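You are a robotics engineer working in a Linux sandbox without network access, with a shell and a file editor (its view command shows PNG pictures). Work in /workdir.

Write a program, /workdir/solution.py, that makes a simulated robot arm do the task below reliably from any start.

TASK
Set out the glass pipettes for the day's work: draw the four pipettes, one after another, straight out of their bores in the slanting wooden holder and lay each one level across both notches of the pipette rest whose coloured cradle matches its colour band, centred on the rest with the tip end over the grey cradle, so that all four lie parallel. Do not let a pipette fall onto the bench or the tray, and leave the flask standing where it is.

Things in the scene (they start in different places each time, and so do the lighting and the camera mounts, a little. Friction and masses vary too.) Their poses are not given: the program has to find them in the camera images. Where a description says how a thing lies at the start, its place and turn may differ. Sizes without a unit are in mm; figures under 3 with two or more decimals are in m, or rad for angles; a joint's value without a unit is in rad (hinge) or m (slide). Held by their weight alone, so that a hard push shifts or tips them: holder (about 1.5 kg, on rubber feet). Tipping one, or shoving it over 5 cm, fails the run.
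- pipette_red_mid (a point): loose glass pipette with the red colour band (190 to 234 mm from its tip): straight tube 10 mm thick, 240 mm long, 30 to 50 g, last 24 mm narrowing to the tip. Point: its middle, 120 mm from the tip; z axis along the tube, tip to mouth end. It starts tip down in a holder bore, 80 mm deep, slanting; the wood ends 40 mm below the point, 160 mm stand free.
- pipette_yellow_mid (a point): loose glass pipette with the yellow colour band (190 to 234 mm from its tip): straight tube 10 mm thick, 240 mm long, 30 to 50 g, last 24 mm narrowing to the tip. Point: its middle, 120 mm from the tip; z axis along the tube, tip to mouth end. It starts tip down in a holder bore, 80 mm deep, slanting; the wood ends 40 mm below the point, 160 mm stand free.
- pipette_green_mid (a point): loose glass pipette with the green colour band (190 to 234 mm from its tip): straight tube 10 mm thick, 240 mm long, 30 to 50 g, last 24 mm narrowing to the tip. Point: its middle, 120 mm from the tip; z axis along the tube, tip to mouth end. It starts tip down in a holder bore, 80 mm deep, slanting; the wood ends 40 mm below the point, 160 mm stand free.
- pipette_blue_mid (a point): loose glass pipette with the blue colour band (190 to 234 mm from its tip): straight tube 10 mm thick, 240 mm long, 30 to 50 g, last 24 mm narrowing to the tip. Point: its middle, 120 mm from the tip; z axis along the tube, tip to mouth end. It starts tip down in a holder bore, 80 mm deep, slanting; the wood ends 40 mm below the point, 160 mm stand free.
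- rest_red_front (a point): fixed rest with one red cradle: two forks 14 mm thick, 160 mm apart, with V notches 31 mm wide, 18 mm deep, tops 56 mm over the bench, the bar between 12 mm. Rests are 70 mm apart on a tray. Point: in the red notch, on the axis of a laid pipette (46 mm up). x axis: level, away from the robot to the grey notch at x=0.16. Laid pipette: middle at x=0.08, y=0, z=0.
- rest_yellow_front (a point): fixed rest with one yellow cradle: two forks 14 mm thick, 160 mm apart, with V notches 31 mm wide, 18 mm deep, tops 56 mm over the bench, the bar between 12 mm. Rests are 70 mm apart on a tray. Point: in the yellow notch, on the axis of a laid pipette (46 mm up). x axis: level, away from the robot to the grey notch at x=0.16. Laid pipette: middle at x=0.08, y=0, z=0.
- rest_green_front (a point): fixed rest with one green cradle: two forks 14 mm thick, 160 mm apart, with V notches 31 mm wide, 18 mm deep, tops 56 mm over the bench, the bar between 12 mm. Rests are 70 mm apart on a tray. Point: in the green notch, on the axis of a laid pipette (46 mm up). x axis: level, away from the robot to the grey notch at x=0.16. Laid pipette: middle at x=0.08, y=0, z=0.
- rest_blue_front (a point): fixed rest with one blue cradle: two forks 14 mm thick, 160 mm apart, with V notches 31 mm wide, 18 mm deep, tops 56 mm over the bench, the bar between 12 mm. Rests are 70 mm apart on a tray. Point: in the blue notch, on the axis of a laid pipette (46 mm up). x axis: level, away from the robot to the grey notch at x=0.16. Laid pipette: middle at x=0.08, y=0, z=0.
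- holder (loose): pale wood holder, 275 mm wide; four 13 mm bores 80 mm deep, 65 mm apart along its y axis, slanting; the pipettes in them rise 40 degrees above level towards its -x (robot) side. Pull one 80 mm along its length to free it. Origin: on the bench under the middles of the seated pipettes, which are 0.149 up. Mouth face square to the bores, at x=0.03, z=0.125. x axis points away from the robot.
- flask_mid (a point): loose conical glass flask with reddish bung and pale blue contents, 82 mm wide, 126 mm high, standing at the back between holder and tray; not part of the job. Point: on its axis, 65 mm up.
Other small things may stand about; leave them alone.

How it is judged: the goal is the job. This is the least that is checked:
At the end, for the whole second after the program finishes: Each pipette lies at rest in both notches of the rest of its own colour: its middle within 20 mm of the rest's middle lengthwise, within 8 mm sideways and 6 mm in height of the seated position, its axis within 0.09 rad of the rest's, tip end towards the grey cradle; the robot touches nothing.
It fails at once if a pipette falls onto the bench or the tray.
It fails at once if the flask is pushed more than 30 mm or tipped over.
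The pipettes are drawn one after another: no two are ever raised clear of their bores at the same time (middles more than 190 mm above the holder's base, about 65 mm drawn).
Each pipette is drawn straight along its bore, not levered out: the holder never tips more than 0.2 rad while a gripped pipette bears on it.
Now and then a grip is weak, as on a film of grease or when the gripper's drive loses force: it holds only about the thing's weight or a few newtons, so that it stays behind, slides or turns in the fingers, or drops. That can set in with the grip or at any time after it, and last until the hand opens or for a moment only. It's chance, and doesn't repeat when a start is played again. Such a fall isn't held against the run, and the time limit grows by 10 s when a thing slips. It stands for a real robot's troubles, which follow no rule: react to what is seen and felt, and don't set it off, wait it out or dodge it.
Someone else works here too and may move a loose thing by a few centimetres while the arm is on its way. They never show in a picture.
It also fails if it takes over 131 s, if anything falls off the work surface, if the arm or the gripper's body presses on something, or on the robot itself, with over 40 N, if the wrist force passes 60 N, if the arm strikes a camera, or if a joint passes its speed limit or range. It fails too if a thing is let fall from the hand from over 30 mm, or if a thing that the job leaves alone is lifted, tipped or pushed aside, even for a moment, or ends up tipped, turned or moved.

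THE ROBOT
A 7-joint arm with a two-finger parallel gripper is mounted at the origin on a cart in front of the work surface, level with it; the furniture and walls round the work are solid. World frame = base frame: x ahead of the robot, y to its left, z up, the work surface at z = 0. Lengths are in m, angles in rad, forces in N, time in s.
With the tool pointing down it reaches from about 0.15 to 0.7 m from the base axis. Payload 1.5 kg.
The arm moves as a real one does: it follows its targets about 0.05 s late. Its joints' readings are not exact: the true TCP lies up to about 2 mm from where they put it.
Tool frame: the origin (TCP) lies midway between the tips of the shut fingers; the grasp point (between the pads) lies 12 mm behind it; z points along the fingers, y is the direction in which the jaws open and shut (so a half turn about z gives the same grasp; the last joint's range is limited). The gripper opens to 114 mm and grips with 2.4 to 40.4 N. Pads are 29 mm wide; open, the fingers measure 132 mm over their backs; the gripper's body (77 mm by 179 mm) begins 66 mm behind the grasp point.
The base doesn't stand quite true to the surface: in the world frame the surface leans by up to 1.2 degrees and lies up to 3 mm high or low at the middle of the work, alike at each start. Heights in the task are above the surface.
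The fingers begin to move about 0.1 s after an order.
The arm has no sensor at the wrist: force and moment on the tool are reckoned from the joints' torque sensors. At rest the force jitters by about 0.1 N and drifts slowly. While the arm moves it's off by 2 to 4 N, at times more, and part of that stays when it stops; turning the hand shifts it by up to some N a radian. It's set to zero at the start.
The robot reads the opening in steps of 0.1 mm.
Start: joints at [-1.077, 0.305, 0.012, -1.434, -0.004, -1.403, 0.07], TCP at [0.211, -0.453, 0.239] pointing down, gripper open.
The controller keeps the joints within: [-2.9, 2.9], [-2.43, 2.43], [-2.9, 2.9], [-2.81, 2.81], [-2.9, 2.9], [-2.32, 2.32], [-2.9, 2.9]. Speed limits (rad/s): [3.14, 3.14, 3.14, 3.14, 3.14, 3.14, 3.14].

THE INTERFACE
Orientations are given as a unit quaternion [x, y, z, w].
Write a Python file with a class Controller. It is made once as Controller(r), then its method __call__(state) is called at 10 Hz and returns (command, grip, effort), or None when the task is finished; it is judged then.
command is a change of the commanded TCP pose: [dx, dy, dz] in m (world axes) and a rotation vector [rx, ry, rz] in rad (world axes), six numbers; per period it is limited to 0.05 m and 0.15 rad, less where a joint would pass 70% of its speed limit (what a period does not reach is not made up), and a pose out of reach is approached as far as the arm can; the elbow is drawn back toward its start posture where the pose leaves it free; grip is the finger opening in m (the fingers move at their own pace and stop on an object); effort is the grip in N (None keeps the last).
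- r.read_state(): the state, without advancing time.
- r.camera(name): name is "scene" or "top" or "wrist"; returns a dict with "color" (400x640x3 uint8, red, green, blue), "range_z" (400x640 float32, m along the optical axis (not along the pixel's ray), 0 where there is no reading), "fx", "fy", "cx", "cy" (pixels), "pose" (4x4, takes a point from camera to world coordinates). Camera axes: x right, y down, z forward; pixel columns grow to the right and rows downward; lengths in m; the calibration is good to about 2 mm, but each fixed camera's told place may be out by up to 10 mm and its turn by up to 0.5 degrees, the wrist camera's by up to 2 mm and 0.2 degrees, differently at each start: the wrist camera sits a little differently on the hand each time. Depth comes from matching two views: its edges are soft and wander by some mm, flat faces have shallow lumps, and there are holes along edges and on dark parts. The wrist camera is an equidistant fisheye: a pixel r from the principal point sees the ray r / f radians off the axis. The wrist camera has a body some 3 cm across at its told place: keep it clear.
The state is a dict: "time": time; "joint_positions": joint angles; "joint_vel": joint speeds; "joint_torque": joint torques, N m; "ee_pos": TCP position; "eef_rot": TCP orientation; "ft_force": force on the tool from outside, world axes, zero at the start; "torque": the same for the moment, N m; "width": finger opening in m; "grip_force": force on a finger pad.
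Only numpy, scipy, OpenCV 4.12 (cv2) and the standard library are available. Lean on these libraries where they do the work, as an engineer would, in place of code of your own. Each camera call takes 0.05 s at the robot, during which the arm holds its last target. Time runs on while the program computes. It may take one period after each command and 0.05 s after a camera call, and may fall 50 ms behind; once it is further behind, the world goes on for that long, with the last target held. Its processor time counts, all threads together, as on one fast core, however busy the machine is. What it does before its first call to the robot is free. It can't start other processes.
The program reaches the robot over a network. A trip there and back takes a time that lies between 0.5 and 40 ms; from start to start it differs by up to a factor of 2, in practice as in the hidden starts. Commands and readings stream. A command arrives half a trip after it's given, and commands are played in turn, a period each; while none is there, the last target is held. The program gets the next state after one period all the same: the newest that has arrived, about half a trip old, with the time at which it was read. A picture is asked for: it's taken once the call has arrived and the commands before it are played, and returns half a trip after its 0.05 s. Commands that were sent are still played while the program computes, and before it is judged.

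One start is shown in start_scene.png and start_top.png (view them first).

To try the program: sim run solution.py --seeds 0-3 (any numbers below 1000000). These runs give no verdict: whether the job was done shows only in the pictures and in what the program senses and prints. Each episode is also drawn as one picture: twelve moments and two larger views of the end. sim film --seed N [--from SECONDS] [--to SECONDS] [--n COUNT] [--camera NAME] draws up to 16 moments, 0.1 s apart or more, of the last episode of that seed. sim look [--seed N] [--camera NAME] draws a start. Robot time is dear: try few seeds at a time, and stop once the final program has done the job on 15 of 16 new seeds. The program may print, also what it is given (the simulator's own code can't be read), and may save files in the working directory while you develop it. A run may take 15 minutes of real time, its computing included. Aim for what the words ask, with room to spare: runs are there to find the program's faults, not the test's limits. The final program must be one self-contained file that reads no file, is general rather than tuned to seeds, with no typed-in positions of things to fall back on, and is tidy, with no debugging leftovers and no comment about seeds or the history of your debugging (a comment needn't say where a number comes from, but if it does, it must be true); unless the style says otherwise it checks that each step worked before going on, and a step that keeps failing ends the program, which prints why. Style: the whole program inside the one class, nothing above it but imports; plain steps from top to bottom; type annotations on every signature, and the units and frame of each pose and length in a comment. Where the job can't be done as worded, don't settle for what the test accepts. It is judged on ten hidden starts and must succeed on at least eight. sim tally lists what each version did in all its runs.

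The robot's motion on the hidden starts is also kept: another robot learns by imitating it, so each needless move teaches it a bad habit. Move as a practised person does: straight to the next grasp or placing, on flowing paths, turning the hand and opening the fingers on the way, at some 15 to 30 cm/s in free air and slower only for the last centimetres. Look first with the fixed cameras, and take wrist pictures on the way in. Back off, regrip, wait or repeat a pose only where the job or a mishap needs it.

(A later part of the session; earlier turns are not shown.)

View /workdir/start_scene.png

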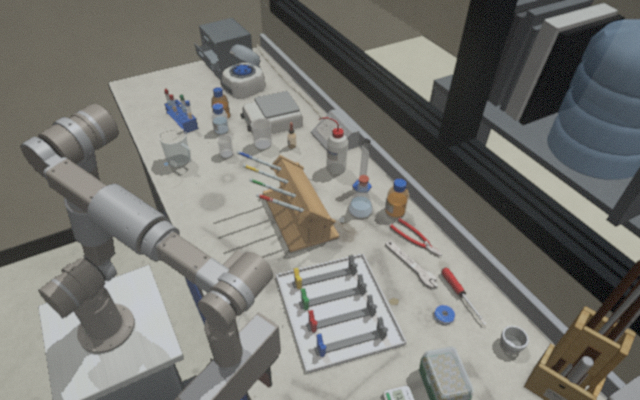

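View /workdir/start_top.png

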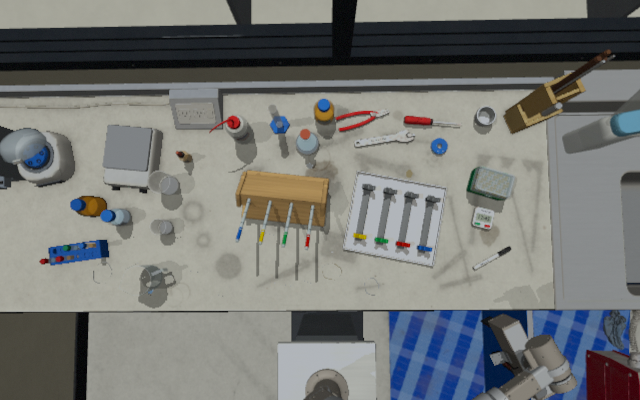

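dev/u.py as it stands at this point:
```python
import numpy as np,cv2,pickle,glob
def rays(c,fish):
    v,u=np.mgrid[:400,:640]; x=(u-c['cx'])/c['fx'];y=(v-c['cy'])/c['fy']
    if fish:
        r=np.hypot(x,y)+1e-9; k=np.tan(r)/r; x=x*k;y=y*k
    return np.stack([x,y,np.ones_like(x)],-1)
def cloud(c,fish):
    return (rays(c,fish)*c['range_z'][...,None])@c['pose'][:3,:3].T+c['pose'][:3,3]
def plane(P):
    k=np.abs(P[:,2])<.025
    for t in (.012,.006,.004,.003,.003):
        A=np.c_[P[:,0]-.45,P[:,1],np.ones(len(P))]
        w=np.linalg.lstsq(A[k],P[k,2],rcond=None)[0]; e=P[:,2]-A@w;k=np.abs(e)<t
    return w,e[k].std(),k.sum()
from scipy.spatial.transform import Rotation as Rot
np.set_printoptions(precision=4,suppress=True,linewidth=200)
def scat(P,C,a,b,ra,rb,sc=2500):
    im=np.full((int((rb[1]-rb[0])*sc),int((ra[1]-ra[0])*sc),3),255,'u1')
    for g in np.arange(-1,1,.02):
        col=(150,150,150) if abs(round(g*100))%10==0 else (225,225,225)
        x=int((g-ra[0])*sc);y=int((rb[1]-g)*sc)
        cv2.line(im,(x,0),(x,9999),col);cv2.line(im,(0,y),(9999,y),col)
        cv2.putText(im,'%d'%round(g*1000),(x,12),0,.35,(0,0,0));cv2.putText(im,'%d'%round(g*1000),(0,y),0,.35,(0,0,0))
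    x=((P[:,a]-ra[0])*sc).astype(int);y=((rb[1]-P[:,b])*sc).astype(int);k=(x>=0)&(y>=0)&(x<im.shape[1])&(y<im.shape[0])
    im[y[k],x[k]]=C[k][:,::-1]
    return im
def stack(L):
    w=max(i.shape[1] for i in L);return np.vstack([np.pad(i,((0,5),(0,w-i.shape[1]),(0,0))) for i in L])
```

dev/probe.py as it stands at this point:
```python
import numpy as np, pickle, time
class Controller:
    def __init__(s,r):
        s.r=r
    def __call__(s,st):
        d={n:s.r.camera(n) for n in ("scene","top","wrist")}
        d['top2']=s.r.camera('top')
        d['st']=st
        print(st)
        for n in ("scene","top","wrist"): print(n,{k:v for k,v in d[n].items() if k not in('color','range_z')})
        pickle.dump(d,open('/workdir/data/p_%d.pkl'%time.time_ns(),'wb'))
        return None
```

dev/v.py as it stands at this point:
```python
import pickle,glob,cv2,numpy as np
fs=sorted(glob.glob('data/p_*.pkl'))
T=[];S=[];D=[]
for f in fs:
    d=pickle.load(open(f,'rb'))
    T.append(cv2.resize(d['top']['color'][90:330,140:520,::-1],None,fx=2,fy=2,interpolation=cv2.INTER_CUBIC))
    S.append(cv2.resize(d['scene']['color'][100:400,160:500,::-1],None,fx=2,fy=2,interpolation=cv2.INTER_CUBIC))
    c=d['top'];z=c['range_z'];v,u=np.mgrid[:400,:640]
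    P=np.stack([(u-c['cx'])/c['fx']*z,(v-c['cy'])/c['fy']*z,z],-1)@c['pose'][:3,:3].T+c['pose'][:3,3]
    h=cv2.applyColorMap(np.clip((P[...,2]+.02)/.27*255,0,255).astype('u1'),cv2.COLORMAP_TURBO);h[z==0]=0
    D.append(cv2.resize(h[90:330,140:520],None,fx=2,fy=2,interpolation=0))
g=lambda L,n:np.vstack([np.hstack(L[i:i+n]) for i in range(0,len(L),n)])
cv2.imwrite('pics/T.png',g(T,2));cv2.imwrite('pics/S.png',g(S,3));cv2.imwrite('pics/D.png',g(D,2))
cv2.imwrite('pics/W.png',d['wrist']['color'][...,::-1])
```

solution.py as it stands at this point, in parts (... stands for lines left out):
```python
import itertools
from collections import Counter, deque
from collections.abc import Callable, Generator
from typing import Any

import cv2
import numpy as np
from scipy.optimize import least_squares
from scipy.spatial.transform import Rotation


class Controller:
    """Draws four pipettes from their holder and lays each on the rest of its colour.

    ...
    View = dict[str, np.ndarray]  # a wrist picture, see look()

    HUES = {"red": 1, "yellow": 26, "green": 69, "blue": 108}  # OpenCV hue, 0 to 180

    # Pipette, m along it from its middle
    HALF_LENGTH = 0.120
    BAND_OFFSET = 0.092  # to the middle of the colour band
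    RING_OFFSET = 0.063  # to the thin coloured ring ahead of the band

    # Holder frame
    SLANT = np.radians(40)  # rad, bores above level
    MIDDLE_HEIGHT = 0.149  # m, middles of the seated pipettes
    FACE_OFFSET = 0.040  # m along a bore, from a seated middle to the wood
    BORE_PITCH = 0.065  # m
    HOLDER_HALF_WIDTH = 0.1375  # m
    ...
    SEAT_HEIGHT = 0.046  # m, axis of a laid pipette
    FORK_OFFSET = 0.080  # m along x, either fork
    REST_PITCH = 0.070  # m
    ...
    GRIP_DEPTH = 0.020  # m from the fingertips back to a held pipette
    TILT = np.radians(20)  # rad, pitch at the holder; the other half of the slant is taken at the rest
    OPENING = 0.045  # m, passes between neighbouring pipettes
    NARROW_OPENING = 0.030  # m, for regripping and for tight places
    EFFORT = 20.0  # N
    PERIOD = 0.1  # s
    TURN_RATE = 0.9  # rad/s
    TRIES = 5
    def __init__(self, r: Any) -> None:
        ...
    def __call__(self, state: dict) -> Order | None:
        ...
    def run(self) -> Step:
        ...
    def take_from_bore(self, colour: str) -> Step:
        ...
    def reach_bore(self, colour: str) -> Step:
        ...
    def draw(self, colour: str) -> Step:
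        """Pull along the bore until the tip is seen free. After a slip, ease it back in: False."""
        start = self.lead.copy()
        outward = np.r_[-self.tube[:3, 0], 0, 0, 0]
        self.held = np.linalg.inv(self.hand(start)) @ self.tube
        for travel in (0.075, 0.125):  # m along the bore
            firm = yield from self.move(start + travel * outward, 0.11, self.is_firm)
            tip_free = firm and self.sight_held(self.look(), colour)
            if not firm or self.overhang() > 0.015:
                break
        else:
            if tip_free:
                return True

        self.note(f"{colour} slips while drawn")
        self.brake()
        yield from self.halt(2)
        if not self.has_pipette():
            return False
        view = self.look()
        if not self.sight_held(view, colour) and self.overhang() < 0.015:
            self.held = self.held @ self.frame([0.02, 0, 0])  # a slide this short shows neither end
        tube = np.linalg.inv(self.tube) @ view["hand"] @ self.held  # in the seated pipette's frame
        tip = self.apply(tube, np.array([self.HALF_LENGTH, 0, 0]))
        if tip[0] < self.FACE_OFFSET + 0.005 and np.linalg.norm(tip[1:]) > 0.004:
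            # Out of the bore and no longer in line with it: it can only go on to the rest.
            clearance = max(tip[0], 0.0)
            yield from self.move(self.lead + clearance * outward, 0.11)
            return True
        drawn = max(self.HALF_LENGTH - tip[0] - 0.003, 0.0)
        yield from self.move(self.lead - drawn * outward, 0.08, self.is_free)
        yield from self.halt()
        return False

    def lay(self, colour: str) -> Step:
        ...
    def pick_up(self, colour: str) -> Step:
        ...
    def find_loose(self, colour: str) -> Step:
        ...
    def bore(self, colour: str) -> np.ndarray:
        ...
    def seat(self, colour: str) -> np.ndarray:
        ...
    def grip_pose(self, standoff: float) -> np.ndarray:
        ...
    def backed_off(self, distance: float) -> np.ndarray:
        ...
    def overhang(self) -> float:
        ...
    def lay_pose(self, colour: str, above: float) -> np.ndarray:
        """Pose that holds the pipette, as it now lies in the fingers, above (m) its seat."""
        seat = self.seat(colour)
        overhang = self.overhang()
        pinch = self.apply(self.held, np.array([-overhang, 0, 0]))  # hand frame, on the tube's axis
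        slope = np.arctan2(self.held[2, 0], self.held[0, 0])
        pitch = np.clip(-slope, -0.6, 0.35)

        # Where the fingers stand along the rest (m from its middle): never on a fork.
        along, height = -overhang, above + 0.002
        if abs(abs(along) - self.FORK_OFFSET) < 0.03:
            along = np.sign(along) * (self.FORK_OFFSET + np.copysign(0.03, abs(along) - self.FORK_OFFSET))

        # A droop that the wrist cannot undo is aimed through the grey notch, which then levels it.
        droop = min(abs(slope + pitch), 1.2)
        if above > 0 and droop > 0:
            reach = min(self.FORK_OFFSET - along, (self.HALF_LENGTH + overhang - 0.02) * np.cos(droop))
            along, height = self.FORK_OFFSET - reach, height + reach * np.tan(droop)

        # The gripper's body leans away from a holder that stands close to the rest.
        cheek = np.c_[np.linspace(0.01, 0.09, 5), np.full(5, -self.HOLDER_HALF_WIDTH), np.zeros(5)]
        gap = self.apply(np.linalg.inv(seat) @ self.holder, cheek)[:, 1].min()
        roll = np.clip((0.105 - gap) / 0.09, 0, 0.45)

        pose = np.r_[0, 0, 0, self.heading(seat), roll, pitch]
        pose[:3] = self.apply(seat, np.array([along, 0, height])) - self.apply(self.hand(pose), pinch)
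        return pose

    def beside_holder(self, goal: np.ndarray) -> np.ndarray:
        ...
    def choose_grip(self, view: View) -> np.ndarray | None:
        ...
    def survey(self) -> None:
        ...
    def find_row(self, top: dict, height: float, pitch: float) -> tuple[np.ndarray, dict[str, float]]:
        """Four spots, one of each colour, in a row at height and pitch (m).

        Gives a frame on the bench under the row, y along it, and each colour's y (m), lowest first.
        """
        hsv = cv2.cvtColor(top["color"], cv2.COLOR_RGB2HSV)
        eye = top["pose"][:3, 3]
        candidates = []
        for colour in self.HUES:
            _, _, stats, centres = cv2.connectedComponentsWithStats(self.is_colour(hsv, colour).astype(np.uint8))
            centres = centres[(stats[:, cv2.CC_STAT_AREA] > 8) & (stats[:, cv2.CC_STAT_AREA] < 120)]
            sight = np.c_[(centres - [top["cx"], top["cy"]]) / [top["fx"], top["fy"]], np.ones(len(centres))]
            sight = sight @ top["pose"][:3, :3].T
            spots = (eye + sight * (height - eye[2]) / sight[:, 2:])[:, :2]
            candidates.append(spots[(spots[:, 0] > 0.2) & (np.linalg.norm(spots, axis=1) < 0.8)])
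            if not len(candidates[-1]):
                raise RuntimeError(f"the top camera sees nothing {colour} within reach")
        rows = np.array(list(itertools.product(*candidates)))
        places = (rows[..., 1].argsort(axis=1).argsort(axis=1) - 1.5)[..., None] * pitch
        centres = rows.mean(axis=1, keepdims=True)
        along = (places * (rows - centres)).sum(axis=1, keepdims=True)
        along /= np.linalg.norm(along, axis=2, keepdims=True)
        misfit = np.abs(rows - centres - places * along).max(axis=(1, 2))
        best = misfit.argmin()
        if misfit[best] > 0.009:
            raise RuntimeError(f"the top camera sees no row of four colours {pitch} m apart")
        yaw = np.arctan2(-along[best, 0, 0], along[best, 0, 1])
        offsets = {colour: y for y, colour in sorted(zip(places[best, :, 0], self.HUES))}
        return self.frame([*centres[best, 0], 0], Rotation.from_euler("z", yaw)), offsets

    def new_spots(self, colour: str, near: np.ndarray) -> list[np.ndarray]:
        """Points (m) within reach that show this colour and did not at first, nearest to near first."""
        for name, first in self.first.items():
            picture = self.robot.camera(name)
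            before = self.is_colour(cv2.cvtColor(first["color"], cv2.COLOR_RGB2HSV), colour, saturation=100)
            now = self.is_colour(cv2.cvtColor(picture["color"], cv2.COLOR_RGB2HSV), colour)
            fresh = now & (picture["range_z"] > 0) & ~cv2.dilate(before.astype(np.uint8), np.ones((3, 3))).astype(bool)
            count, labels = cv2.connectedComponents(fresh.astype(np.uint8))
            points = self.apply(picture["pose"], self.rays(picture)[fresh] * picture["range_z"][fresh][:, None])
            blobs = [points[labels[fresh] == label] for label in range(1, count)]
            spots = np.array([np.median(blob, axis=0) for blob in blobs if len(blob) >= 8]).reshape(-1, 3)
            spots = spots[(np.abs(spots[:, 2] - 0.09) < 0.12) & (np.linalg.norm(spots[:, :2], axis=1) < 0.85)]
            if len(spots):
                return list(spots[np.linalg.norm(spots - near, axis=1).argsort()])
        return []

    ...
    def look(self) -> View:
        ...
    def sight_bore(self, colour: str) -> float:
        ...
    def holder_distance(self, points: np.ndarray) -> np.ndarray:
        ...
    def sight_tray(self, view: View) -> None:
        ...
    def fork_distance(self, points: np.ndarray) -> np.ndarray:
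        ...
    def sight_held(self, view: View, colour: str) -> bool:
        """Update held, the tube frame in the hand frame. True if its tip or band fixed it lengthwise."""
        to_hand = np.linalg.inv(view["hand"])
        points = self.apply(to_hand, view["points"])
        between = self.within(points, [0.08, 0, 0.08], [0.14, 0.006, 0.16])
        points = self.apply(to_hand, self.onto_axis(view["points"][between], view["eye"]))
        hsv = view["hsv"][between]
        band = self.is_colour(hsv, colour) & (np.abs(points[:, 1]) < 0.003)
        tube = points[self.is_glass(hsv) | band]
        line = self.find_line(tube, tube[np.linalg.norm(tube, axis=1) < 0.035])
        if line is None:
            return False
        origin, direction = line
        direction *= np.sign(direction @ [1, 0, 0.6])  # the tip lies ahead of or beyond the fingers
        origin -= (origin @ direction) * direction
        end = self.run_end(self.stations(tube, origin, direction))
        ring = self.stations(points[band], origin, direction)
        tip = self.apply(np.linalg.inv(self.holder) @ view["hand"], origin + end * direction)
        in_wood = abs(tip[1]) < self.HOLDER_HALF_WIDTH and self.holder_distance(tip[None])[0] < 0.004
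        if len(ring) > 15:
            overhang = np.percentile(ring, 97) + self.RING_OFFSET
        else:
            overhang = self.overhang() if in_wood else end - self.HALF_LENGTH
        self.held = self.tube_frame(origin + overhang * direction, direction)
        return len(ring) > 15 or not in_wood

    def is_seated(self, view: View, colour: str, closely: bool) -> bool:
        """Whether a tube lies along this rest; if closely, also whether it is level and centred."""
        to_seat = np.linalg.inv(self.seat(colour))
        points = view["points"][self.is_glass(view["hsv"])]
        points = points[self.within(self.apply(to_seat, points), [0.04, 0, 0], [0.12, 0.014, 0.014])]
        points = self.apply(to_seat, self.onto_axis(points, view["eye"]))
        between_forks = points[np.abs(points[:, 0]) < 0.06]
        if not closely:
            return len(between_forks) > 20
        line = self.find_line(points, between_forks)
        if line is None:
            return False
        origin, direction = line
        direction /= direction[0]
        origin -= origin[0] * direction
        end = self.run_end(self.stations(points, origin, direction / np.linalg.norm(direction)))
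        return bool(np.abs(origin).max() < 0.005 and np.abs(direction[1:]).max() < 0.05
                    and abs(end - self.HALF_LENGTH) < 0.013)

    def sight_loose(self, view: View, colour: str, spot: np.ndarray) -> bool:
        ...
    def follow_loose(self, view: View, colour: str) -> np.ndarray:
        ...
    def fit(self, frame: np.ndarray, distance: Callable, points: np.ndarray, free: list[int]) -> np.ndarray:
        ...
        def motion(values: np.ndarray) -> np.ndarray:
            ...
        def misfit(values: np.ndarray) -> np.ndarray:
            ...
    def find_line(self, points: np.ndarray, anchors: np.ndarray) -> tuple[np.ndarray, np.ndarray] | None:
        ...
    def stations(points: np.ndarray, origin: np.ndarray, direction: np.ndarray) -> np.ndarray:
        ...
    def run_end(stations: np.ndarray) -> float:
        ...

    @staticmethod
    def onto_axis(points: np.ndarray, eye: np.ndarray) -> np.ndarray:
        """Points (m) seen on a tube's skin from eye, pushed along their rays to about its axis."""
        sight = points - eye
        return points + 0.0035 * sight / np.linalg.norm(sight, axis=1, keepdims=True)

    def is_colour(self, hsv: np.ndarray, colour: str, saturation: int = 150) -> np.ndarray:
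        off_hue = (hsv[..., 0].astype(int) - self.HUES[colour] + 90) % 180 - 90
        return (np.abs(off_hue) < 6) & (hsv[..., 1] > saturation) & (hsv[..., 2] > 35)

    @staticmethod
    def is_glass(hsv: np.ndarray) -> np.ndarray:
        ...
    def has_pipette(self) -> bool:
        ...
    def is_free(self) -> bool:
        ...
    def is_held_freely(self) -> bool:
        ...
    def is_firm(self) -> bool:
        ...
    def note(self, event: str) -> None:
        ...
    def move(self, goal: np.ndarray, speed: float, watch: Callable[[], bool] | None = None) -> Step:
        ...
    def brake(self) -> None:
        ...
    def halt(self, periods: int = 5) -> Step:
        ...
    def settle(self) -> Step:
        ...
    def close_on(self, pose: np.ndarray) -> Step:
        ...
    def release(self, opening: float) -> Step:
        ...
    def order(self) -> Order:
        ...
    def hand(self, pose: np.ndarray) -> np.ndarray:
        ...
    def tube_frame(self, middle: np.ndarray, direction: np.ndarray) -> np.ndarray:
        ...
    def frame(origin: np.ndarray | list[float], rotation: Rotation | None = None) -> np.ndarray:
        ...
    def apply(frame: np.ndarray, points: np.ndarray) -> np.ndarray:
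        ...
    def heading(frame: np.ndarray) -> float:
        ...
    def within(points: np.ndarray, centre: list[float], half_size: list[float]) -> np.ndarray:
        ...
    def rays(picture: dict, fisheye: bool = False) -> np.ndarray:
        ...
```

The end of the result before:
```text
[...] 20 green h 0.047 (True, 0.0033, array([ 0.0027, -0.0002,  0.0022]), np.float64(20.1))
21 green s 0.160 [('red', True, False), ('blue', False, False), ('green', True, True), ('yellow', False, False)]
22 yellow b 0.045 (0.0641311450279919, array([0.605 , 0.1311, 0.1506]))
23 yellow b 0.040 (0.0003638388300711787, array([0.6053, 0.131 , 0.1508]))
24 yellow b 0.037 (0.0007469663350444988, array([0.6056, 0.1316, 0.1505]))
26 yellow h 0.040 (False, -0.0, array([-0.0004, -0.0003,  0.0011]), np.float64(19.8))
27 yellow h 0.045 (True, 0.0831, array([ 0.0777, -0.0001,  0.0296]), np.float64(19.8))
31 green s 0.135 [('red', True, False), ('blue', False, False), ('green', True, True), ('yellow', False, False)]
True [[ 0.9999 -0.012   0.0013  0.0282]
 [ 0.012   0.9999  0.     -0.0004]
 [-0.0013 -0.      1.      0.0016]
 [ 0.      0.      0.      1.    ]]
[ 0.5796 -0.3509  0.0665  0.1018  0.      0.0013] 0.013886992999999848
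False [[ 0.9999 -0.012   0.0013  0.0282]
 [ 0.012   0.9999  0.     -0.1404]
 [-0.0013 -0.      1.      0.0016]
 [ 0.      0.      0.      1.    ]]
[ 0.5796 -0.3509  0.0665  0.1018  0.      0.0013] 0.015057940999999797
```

```bash
cd /workdir; cat > dev/off2.py <<'E'
import sys;sys.path.insert(0,'.')
from u import *
from solution import Controller
from scipy import ndimage
log,pics=pickle.load(open(sorted(glob.glob('data/r_*.pkl'))[0],'rb'))
class R:
    def camera(s,n): return pics[0] if n!='wrist' else pics[s.i]
r=R();r.i=1;c=Controller(r);c.state=log[0];c.survey()
for i in (5,6,7,15,16,17,18,20,25,26,27):
    r.i=i;v=c.look();p=c.apply(np.linalg.inv(v['hand']),v['points']);a=np.radians(20);d=np.array([np.cos(a),0,np.sin(a)])
    s=p@d;n=p@[-np.sin(a),0,np.cos(a)];k=(abs(p[:,1])<.003)&(abs(n+.003)<.004)&(s>-.03)&(s<.1)
    b=np.round(s[k]*1000).astype(int)+30;V=v['hsv'][k,2]
    cnt=np.bincount(b);prof=np.bincount(b,V)/np.maximum(cnt,1);dk=ndimage.black_tophat(prof,7)*(cnt>0)
    o=np.argsort(-dk)[:8];print(i,sorted((int(x-30),int(dk[x])) for x in o))
r.i=22;v=c.look();col='green';spot=c.apply(c.seat(col),np.array([-.09,0,0]))
k=np.linalg.norm(v['points']-spot,axis=1)<.04;k&=c.is_colour(v['hsv'],col);print(k.sum(),(v['relief'][k]>.003).sum());q=c.apply(np.linalg.inv(c.seat(col)),v['points'][k]);print(np.percentile(q,[0,10,50,90,100],axis=0))
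E
python3 dev/off2.py
```

```text
5 [(-29, 5), (-9, 32), (-8, 48), (-7, 9), (1, 5), (31, 57), (32, 47), (42, 23)]
6 [(-15, 43), (-14, 59), (25, 37), (26, 29), (64, 15), (65, 51), (66, 36), (76, 15)]
7 [(-30, 25), (-11, 42), (-10, 48), (29, 57), (30, 30), (68, 12), (69, 51), (70, 19)]
15 [(-30, 10), (-9, 52), (-8, 35), (16, 6), (30, 5), (31, 68), (32, 12), (42, 29)]
16 [(-9, 51), (-8, 32), (31, 63), (32, 10), (70, 17), (71, 55), (72, 10), (78, 11)]
17 [(-9, 49), (-8, 32), (-7, 6), (31, 61), (32, 9), (70, 21), (71, 56), (72, 8)]
18 [(-10, 12), (-9, 63), (-8, 23), (30, 20), (31, 52), (70, 36), (71, 63), (72, 11)]
20 [(-10, 7), (-9, 55), (-8, 18), (30, 18), (31, 45), (70, 28), (71, 44), (72, 5)]
25 [(-29, 7), (-9, 21), (-8, 74), (-7, 12), (31, 49), (32, 29), (42, 10), (43, 31)]
26 [(-14, 7), (-13, 62), (-12, 26), (26, 16), (27, 74), (66, 24), (67, 62), (78, 10)]
27 [(19, 35), (20, 38), (21, 38), (22, 31), (41, 28), (42, 62), (81, 35), (82, 48)]
0 0
Traceback (most recent call last):
  File "/workdir/dev/off2.py", line 16, in <module>
    k=np.linalg.norm(v['points']-spot,axis=1)<.04;k&=c.is_colour(v['hsv'],col);print(k.sum(),(v['relief'][k]>.003).sum());q=c.apply(np.linalg.inv(c.seat(col)),v['points'][k]);print(np.percentile(q,[0,10,50,90,100],axis=0))
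                                                                                                                                                                                     ~~~~~~~~~~~~~^^^^^^^^^^^^^^^^^^^^^^^^^^^
IndexError: index -1 is out of bounds for axis 0 with size 0
```

```bash
cd /workdir; cat > dev/off3.py <<'E'
import sys;sys.path.insert(0,'.')
from u import *
H={"red": 1, "yellow": 26, "green": 69, "blue": 108}
log,pics=pickle.load(open(sorted(glob.glob('data/r_*.pkl'))[0],'rb'))
for i in (2,7,12,18,22,28):
    h=cv2.cvtColor(pics[i]['color'],cv2.COLOR_RGB2HSV).astype(int);P=cloud(pics[i],1);ok=(P[...,0]<.62)&(P[...,1]<.3)&(P[...,1]>-.4)&(P[...,2]>.02)&(P[...,2]<.24)
    for n,x in H.items():
        k=(abs((h[...,0]-x+90)%180-90)<7)&(h[...,1]>90)&ok&(h[...,2]>35)
        if k.sum()>20: print(i,n,k.sum(),np.percentile(h[k],[10,50,90],axis=0).T.astype(int).tolist())
E
python3 dev/off3.py
```

```text
2 red 366 [[2, 3, 4], [103, 130, 154], [79, 98, 127]]
2 yellow 887 [[23, 23, 24], [126, 147, 181], [111, 142, 193]]
2 green 346 [[65, 66, 67], [134, 160, 165], [82, 107, 117]]
2 blue 483 [[109, 111, 112], [93, 132, 204], [85, 103, 138]]
7 red 1163 [[2, 4, 6], [100, 123, 157], [43, 52, 113]]
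7 yellow 1508 [[23, 23, 24], [129, 177, 185], [90, 118, 189]]
7 green 1127 [[65, 66, 67], [149, 161, 170], [55, 65, 71]]
7 blue 828 [[109, 109, 112], [97, 194, 206], [75, 102, 138]]
12 red 370 [[2, 3, 5], [105, 129, 161], [75, 92, 131]]
12 yellow 836 [[23, 23, 24], [124, 149, 179], [107, 140, 186]]
12 blue 267 [[110, 112, 113], [93, 106, 141], [81, 85, 112]]
18 red 1590 [[2, 4, 6], [100, 127, 166], [44, 65, 124]]
18 yellow 30 [[23, 24, 24], [157, 178, 187], [88, 91, 105]]
18 blue 290 [[110, 111, 112], [104, 120, 162], [63, 69, 109]]
22 red 356 [[2, 3, 4], [109, 130, 164], [74, 90, 132]]
22 yellow 464 [[23, 23, 23], [127, 141, 162], [98, 111, 159]]
22 green 64 [[63, 63, 64], [101, 118, 124], [88, 104, 114]]
22 blue 335 [[109, 111, 113], [96, 121, 197], [76, 84, 125]]
28 red 1743 [[2, 4, 6], [105, 130, 166], [46, 65, 125]]
28 yellow 1121 [[23, 23, 24], [161, 181, 183], [109, 151, 162]]
28 green 308 [[63, 65, 65], [100, 123, 137], [71, 85, 111]]
28 blue 863 [[108, 110, 111], [105, 155, 214], [54, 87, 115]]
```

```bash
cd /workdir; python3 - <<'E'
s=open('solution.py').read()
def rep(a,b):
    global s
    assert s.count(a)==1,a
    s=s.replace(a,b)
rep("from scipy.optimize","from scipy.ndimage import black_tophat\nfrom scipy.optimize")
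rep('"yellow": 26, "green": 69, "blue": 108','"yellow": 26, "green": 68, "blue": 109')
rep("    RING_OFFSET = 0.063  # to the thin coloured ring ahead of the band\n","    BAND_START = 0.070  # to the band's near end\n    RING_OFFSET = 0.030  # towards the tip, to one of the dark graduation rings\n    RING_PITCH = 0.040  # from ring to ring\n")
rep('''        if not self.sight_held(view, colour) and self.overhang() < 0.015:
            self.held = self.held @ self.frame([0.02, 0, 0])  # a slide this short shows neither end
''','''        if not self.sight_held(view, colour) and self.overhang() < -0.001:
            self.held = self.held @ self.frame([self.RING_PITCH, 0, 0])  # it can only have slid inwards
''')
rep('''        ring = self.stations(points[band], origin, direction)
''','''        band_at = self.stations(points[band], origin, direction)
''')
rep('''        if len(ring) > 15:
            overhang = np.percentile(ring, 97) + self.RING_OFFSET
        else:
            overhang = self.overhang() if in_wood else end - self.HALF_LENGTH
        self.held = self.tube_frame(origin + overhang * direction, direction)
        return len(ring) > 15 or not in_wood
''','''        if len(band_at) > 15:
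            overhang = np.percentile(band_at, 97) + self.BAND_START
        elif in_wood:
            on_line = np.linalg.norm(np.cross(points - origin, direction), axis=1) < 0.004
            overhang = self.ring_shift((points[on_line] - origin) @ direction, hsv[on_line, 2], end)
        else:
            overhang = end - self.HALF_LENGTH
        self.held = self.tube_frame(origin + overhang * direction, direction)
        return not in_wood

    def ring_shift(self, stations: np.ndarray, brightness: np.ndarray, end: float) -> float:
        """The overhang (m) shown by the graduation rings, known only to within one ring pitch."""
        edges = np.arange(-0.025, end - 0.005, 0.001)
        counts = np.histogram(stations, edges)[0]
        profile = np.histogram(stations, edges, weights=brightness.astype(float))[0] / np.maximum(counts, 1)
        darkness = black_tophat(profile, 7) * (counts > 0)
        phase = 2 * np.pi * (edges[:-1] - self.RING_OFFSET) / self.RING_PITCH
        shift = np.angle(darkness ** 2 @ np.exp(1j * phase)) / (2 * np.pi) * self.RING_PITCH
        return float((shift + 0.005) % self.RING_PITCH - 0.005)
''')
rep("True if its tip or band fixed it lengthwise.","True if its tip is seen clear of the holder.")
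rep('''        to_seat = np.linalg.inv(self.seat(colour))
        points = view["points"][self.is_glass(view["hsv"])]
''','''        seat = self.seat(colour)
        to_seat = np.linalg.inv(seat)
        level = np.abs(view["points"][:, 2] - seat[2, 3]) < 0.014
        points = view["points"][level][self.is_glass(view["hsv"][level])]
''')
rep("saturation: int = 150","saturation: int = 90")
rep("(np.abs(off_hue) < 6)","(np.abs(off_hue) < 7)")
rep('colour, saturation=100)','colour)')
rep('now = self.is_colour(cv2.cvtColor(picture["color"], cv2.COLOR_RGB2HSV), colour)','now = self.is_colour(cv2.cvtColor(picture["color"], cv2.COLOR_RGB2HSV), colour, saturation=120)')
rep('''            _, _, stats, centres = cv2.connectedComponentsWithStats(self.is_colour(hsv, colour).astype(np.uint8))
''','''            mask = self.is_colour(hsv, colour, saturation=130)
            _, _, stats, centres = cv2.connectedComponentsWithStats(mask.astype(np.uint8))
''')
open('solution.py','w').write(s)
E
OMP_NUM_THREADS=1 OPENBLAS_NUM_THREADS=1 python3 dev/off.py | cut -c1-170
cat > dev/probe.py <<'E'
import numpy as np, pickle, time
class Controller:
    def __init__(s,r):
        s.r=r
    def __call__(s,st):
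        d={n:s.r.camera(n) for n in ("top","scene","wrist")}
        d['st']=st
        pickle.dump(d,open('/workdir/data/p_%d.pkl'%time.time_ns(),'wb'))
        return None
E
sim run dev/probe.py --seeds 6-25 | tail -1
cat > dev/surv.py <<'E'
import sys;sys.path.insert(0,'.')
from u import *
from solution import Controller
T=[]
for f in sorted(glob.glob('data/p_*.pkl')):
    d=pickle.load(open(f,'rb'))
    class R:
        def camera(s,n): return d[n]
    c=Controller(R());c.state=d['st'];T.append(d['top']['color'][110:320,150:490,::-1])
    try: c.survey()
    except RuntimeError as e: print(f,e);continue
    cheek=np.c_[np.linspace(0.01,0.09,5),np.full(5,-.1375),np.zeros(5)]
    gap=c.apply(np.linalg.inv(c.seat(list(c.rests)[-1]))@c.holder,cheek)[:,1].min()
    h=cv2.cvtColor(d['top']['color'],cv2.COLOR_RGB2HSV);S=[]
    for col in c.HUES:
        p=c.apply(np.linalg.inv(d['top']['pose']),c.apply(c.bore(col),np.array([-.095,0,0])));u,v=int(p[0]/p[2]*d['top']['fx']+d['top']['cx']),int(p[1]/p[2]*d['top']['fy']+d['top']['cy'])
        w=h[v-3:v+4,u-3:u+4].reshape(-1,3);w=w[np.argsort(w[:,1])[-8:]];S.append(np.median(w,0).astype(int).tolist())
    print(c.holder[:2,3],'%.2f'%c.heading(c.holder),c.tray[:2,3],'%.2f'%c.heading(c.tray),'gap %.3f skew %.4f'%(gap,(c.mount-c.told_mount)[1,3]),''.join(k[0] for k in c.bores),''.join(k[0] for k in c.rests),S)
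T=T[:25];cv2.imwrite('pics/T.png',np.vstack([np.hstack(T[i:i+5]) for i in range(0,25,5)]))
E
python3 dev/surv.py
```

View /workdir/pics/T.png

```text
0.35106873512268066 [0.     0.0023 0.    ] {'red': np.float64(-0.0975), 'green': np.float64(-0.0325), 'yellow': np.float64(0.0325), 'blue': np.float64(0.0975)} {'red': np
2 red b 0.108 (0.012669640492085186, array([0.5874, 0.093 , 0.1505]))
3 red b 0.052 (0.0013246731317135797, array([0.5882, 0.0941, 0.1505]))
4 red b 0.050 (0.0005175379757419011, array([0.5884, 0.0936, 0.1503]))
5 red h 0.096 (False, 0.0009, array([0.    , 0.0002, 0.0026]), np.float64(19.5))
6 red h 0.053 (False, 0.0349, array([0.0324, 0.0014, 0.0129]), np.float64(19.7))
7 red h 0.053 (False, 0.0389, array([0.0361, 0.0005, 0.0145]), np.float64(19.7))
8 red th 0.098 [ 0.5421 -0.2483  0.0028](True, 0.0369, array([0.026 , 0.    , 0.0265]), np.float64(40.1))
9 red th 0.075 [ 0.5426 -0.2487  0.003 ](True, 0.0376, array([ 0.0264, -0.0001,  0.027 ]), np.float64(40.1))
10 red h 0.085 (True, 0.0381, array([0.0349, 0.0004, 0.0155]), np.float64(21.1))
11 red s 0.091 [('red', True, False), ('blue', False, False), ('green', False, False), ('yellow', False, False)]
12 green b 0.057 (0.03554953159194248, array([0.6129, 0.0679, 0.1507]))
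13 green b 0.053 (0.00115825553698565, array([0.6131, 0.0689, 0.1513]))
14 green b 0.053 (0.0015363289487148812, array([0.6135, 0.0676, 0.1507]))
16 green h 0.055 (False, 0.0008, array([ 0.0003, -0.0002,  0.0014]), np.float64(19.5))
17 green h 0.053 (True, 0.0037, array([ 0.003 , -0.0002,  0.0024]), np.float64(19.9))
18 green th 0.100 [ 0.542  -0.2485  0.0021](True, 0.0026, array([0.002 , 0.0002, 0.002 ]), np.float64(19.9))
19 green th 0.072 [ 0.542  -0.2484  0.0024](True, 0.002, array([0.0015, 0.0002, 0.0018]), np.float64(19.9))
20 green h 0.058 (True, 0.0033, array([ 0.0027, -0.0002,  0.0022]), np.float64(20.1))
21 green s 0.089 [('red', True, False), ('blue', False, False), ('green', True, True), ('yellow', False, False)]
22 yellow b 0.052 (0.064131145026073, array([0.605 , 0.1311, 0.1506]))
23 yellow b 0.050 (0.00036383882942878695, array([0.6053, 0.131 , 0.1508]))
24 yellow b 0.049 (0.0007469663419695159, array([0.6056, 0.1316, 0.1505]))
26 yellow h 0.054 (False, -0.0035, array([-0.0037,  0.0001, -0.0001]), np.float64(19.8))
27 yellow h 0.048 (False, 0.0912, array([ 0.0853, -0.0001,  0.0323]), np.float64(19.8))
31 green s 0.079 [('red', True, False), ('blue', False, False), ('green', True, True), ('yellow', False, False)]
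True [[ 0.9999  0.016  -0.0024  0.0289]
 [-0.016   0.9999  0.     -0.0005]
 [ 0.0024  0.      1.      0.0015]
 [ 0.      0.      0.      1.    ]]
[ 0.5803 -0.3509  0.0619  0.0738  0.     -0.0024] 0.01925500300000005
True [[ 0.9999 -0.0095  0.0055 -0.0128]
 [ 0.0095  1.      0.0001  0.0008]
 [-0.0055  0.      1.      0.002 ]
 [ 0.      0.      0.      1.    ]]
[ 0.5262 -0.2139  0.067   0.0994  0.      0.0055] 0.019613324999999904
20 run
[0.4979 0.1394] -0.42 [ 0.5686 -0.252 ] 0.17 gap 0.128 skew 0.0003 bryg ygbr [[1, 254, 121], [25, 255, 147], [70, 225, 85], [108, 232, 119]]
[0.5007 0.1246] -0.39 [ 0.5848 -0.2692] -0.05 gap 0.124 skew -0.0000 bgry bgry [[1, 249, 141], [26, 255, 159], [70, 221, 103], [107, 231, 133]]
[0.5876 0.2019] -0.05 [ 0.5387 -0.2353] 0.09 gap 0.177 skew 0.0020 rgyb rbgy [[1, 255, 153], [26, 255, 172], [69, 233, 110], [106, 231, 136]]
[0.5875 0.1412] -0.06 [ 0.5191 -0.229 ] 0.03 gap 0.117 skew 0.0007 ybrg rbyg [[1, 250, 134], [25, 255, 148], [71, 231, 112], [107, 234, 120]]
[0.4793 0.2993] 0.07 [ 0.5434 -0.2165] 0.14 gap 0.271 skew 0.0001 gybr ygbr [[1, 255, 144], [25, 255, 160], [71, 241, 111], [107, 238, 130]]
[0.5181 0.1791] -0.19 [ 0.4585 -0.284 ] -0.01 gap 0.207 skew 0.0007 yrgb brgy [[1, 255, 154], [26, 255, 169], [71, 236, 114], [106, 243, 140]]
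[0.49  0.262] 0.14 [ 0.5985 -0.1637] 0.16 gap 0.193 skew -0.0001 bygr grby [[1, 255, 136], [25, 255, 151], [71, 239, 125], [107, 238, 129]]
[0.5145 0.2691] 0.02 [ 0.615  -0.1838] 0.02 gap 0.212 skew 0.0002 brgy gyrb [[2, 191, 136], [26, 254, 150], [67, 159, 106], [112, 162, 123]]
[0.4886 0.169 ] -0.15 [ 0.5885 -0.2379] 0.01 gap 0.153 skew 0.0013 rbyg gbyr [[0, 255, 135], [25, 255, 147], [72, 245, 103], [108, 243, 119]]
[0.5622 0.1967] 0.07 [ 0.4931 -0.1618] -0.13 gap 0.127 skew 0.0013 ybrg rybg [[1, 255, 153], [26, 255, 171], [69, 230, 109], [107, 235, 102]]
[0.4957 0.2871] -0.14 [0.4938 0.3223] -0.14 gap -0.277 skew 0.0020 ybrg ybrg [[2, 185, 145], [26, 254, 172], [64, 132, 109], [110, 156, 135]]
[0.3737 0.2968] 0.03 [ 0.4979 -0.2803] 0.04 gap 0.338 skew 0.0002 gyrb bgry [[1, 251, 142], [27, 255, 185], [72, 231, 127], [107, 235, 150]]
[0.555  0.2922] -0.17 [ 0.5266 -0.0948] 0.17 gap 0.112 skew 0.0009 ygbr bgry [[1, 254, 132], [26, 255, 168], [72, 239, 117], [107, 244, 139]]
[0.5607 0.2934] -0.17 [ 0.5678 -0.2497] 0.19 gap 0.269 skew -0.0002 brgy gyrb [[2, 193, 147], [25, 240, 161], [66, 152, 111], [110, 168, 135]]
[0.4424 0.2798] 0.46 [ 0.4866 -0.1238] -0.18 gap 0.180 skew 0.0001 gbry gyrb [[1, 253, 143], [24, 255, 148], [69, 222, 109], [107, 231, 124]]
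[0.4973 0.2994] -0.03 [ 0.4928 -0.2183] 0.12 gap 0.260 skew 0.0025 rbgy ybgr [[2, 179, 152], [28, 224, 167], [64, 133, 115], [111, 159, 151]]
[0.5472 0.2052] -0.22 [ 0.5816 -0.1506] 0.12 gap 0.093 skew 0.0011 ygrb rbgy [[3, 201, 141], [25, 252, 151], [62, 148, 109], [110, 151, 112]]
[0.4864 0.165 ] -0.08 [ 0.5322 -0.2427] 0.11 gap 0.154 skew 0.0012 ygbr rgby [[1, 255, 153], [27, 255, 170], [71, 245, 107], [107, 239, 144]]
[0.4867 0.2132] -0.32 [ 0.5508 -0.2186] -0.15 gap 0.162 skew 0.0005 ybrg byrg [[1, 251, 124], [25, 255, 155], [70, 225, 104], [107, 230, 122]]
[ 0.5629 -0.1578] 0.02 [ 0.5705 -0.1807] 0.02 gap -0.219 skew 0.0016 ygrb ygrb [[1, 198, 132], [24, 255, 139], [69, 187, 91], [110, 173, 126]]
[0.4461 0.1659] 0.00 [0.4352 0.1839] 0.00 gap -0.261 skew 0.0008 bgry bgry [[2, 251, 140], [26, 255, 144], [71, 225, 117], [107, 229, 117]]
[ 0.5191 -0.1523] -0.01 [ 0.5191 -0.1738] -0.01 gap -0.221 skew 0.0007 yrgb yrgb [[1, 198, 145], [25, 255, 143], [68, 158, 111], [109, 168, 142]]
[0.5141 0.273 ] 0.35 [ 0.5062 -0.2096] -0.04 gap 0.254 skew 0.0005 rbgy rygb [[0, 255, 150], [25, 255, 160], [71, 236, 118], [107, 233, 138]]
[0.6062 0.15  ] -0.33 [ 0.5167 -0.2726] -0.21 gap 0.179 skew 0.0005 byrg grby [[2, 253, 108], [25, 255, 144], [69, 227, 74], [107, 229, 99]]
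[0.5895 0.1688] -0.21 [ 0.4932 -0.187 ] 0.09 gap 0.083 skew 0.0023 yrbg gbry [[1, 255, 143], [28, 255, 152], [71, 239, 117], [107, 244, 130]]
[0.4284 0.2186] 0.17 [0.4188 0.2427] 0.17 gap -0.268 skew 0.0019 rbyg rbyg [[2, 194, 180], [25, 250, 184], [65, 144, 131], [110, 163, 152]]
```

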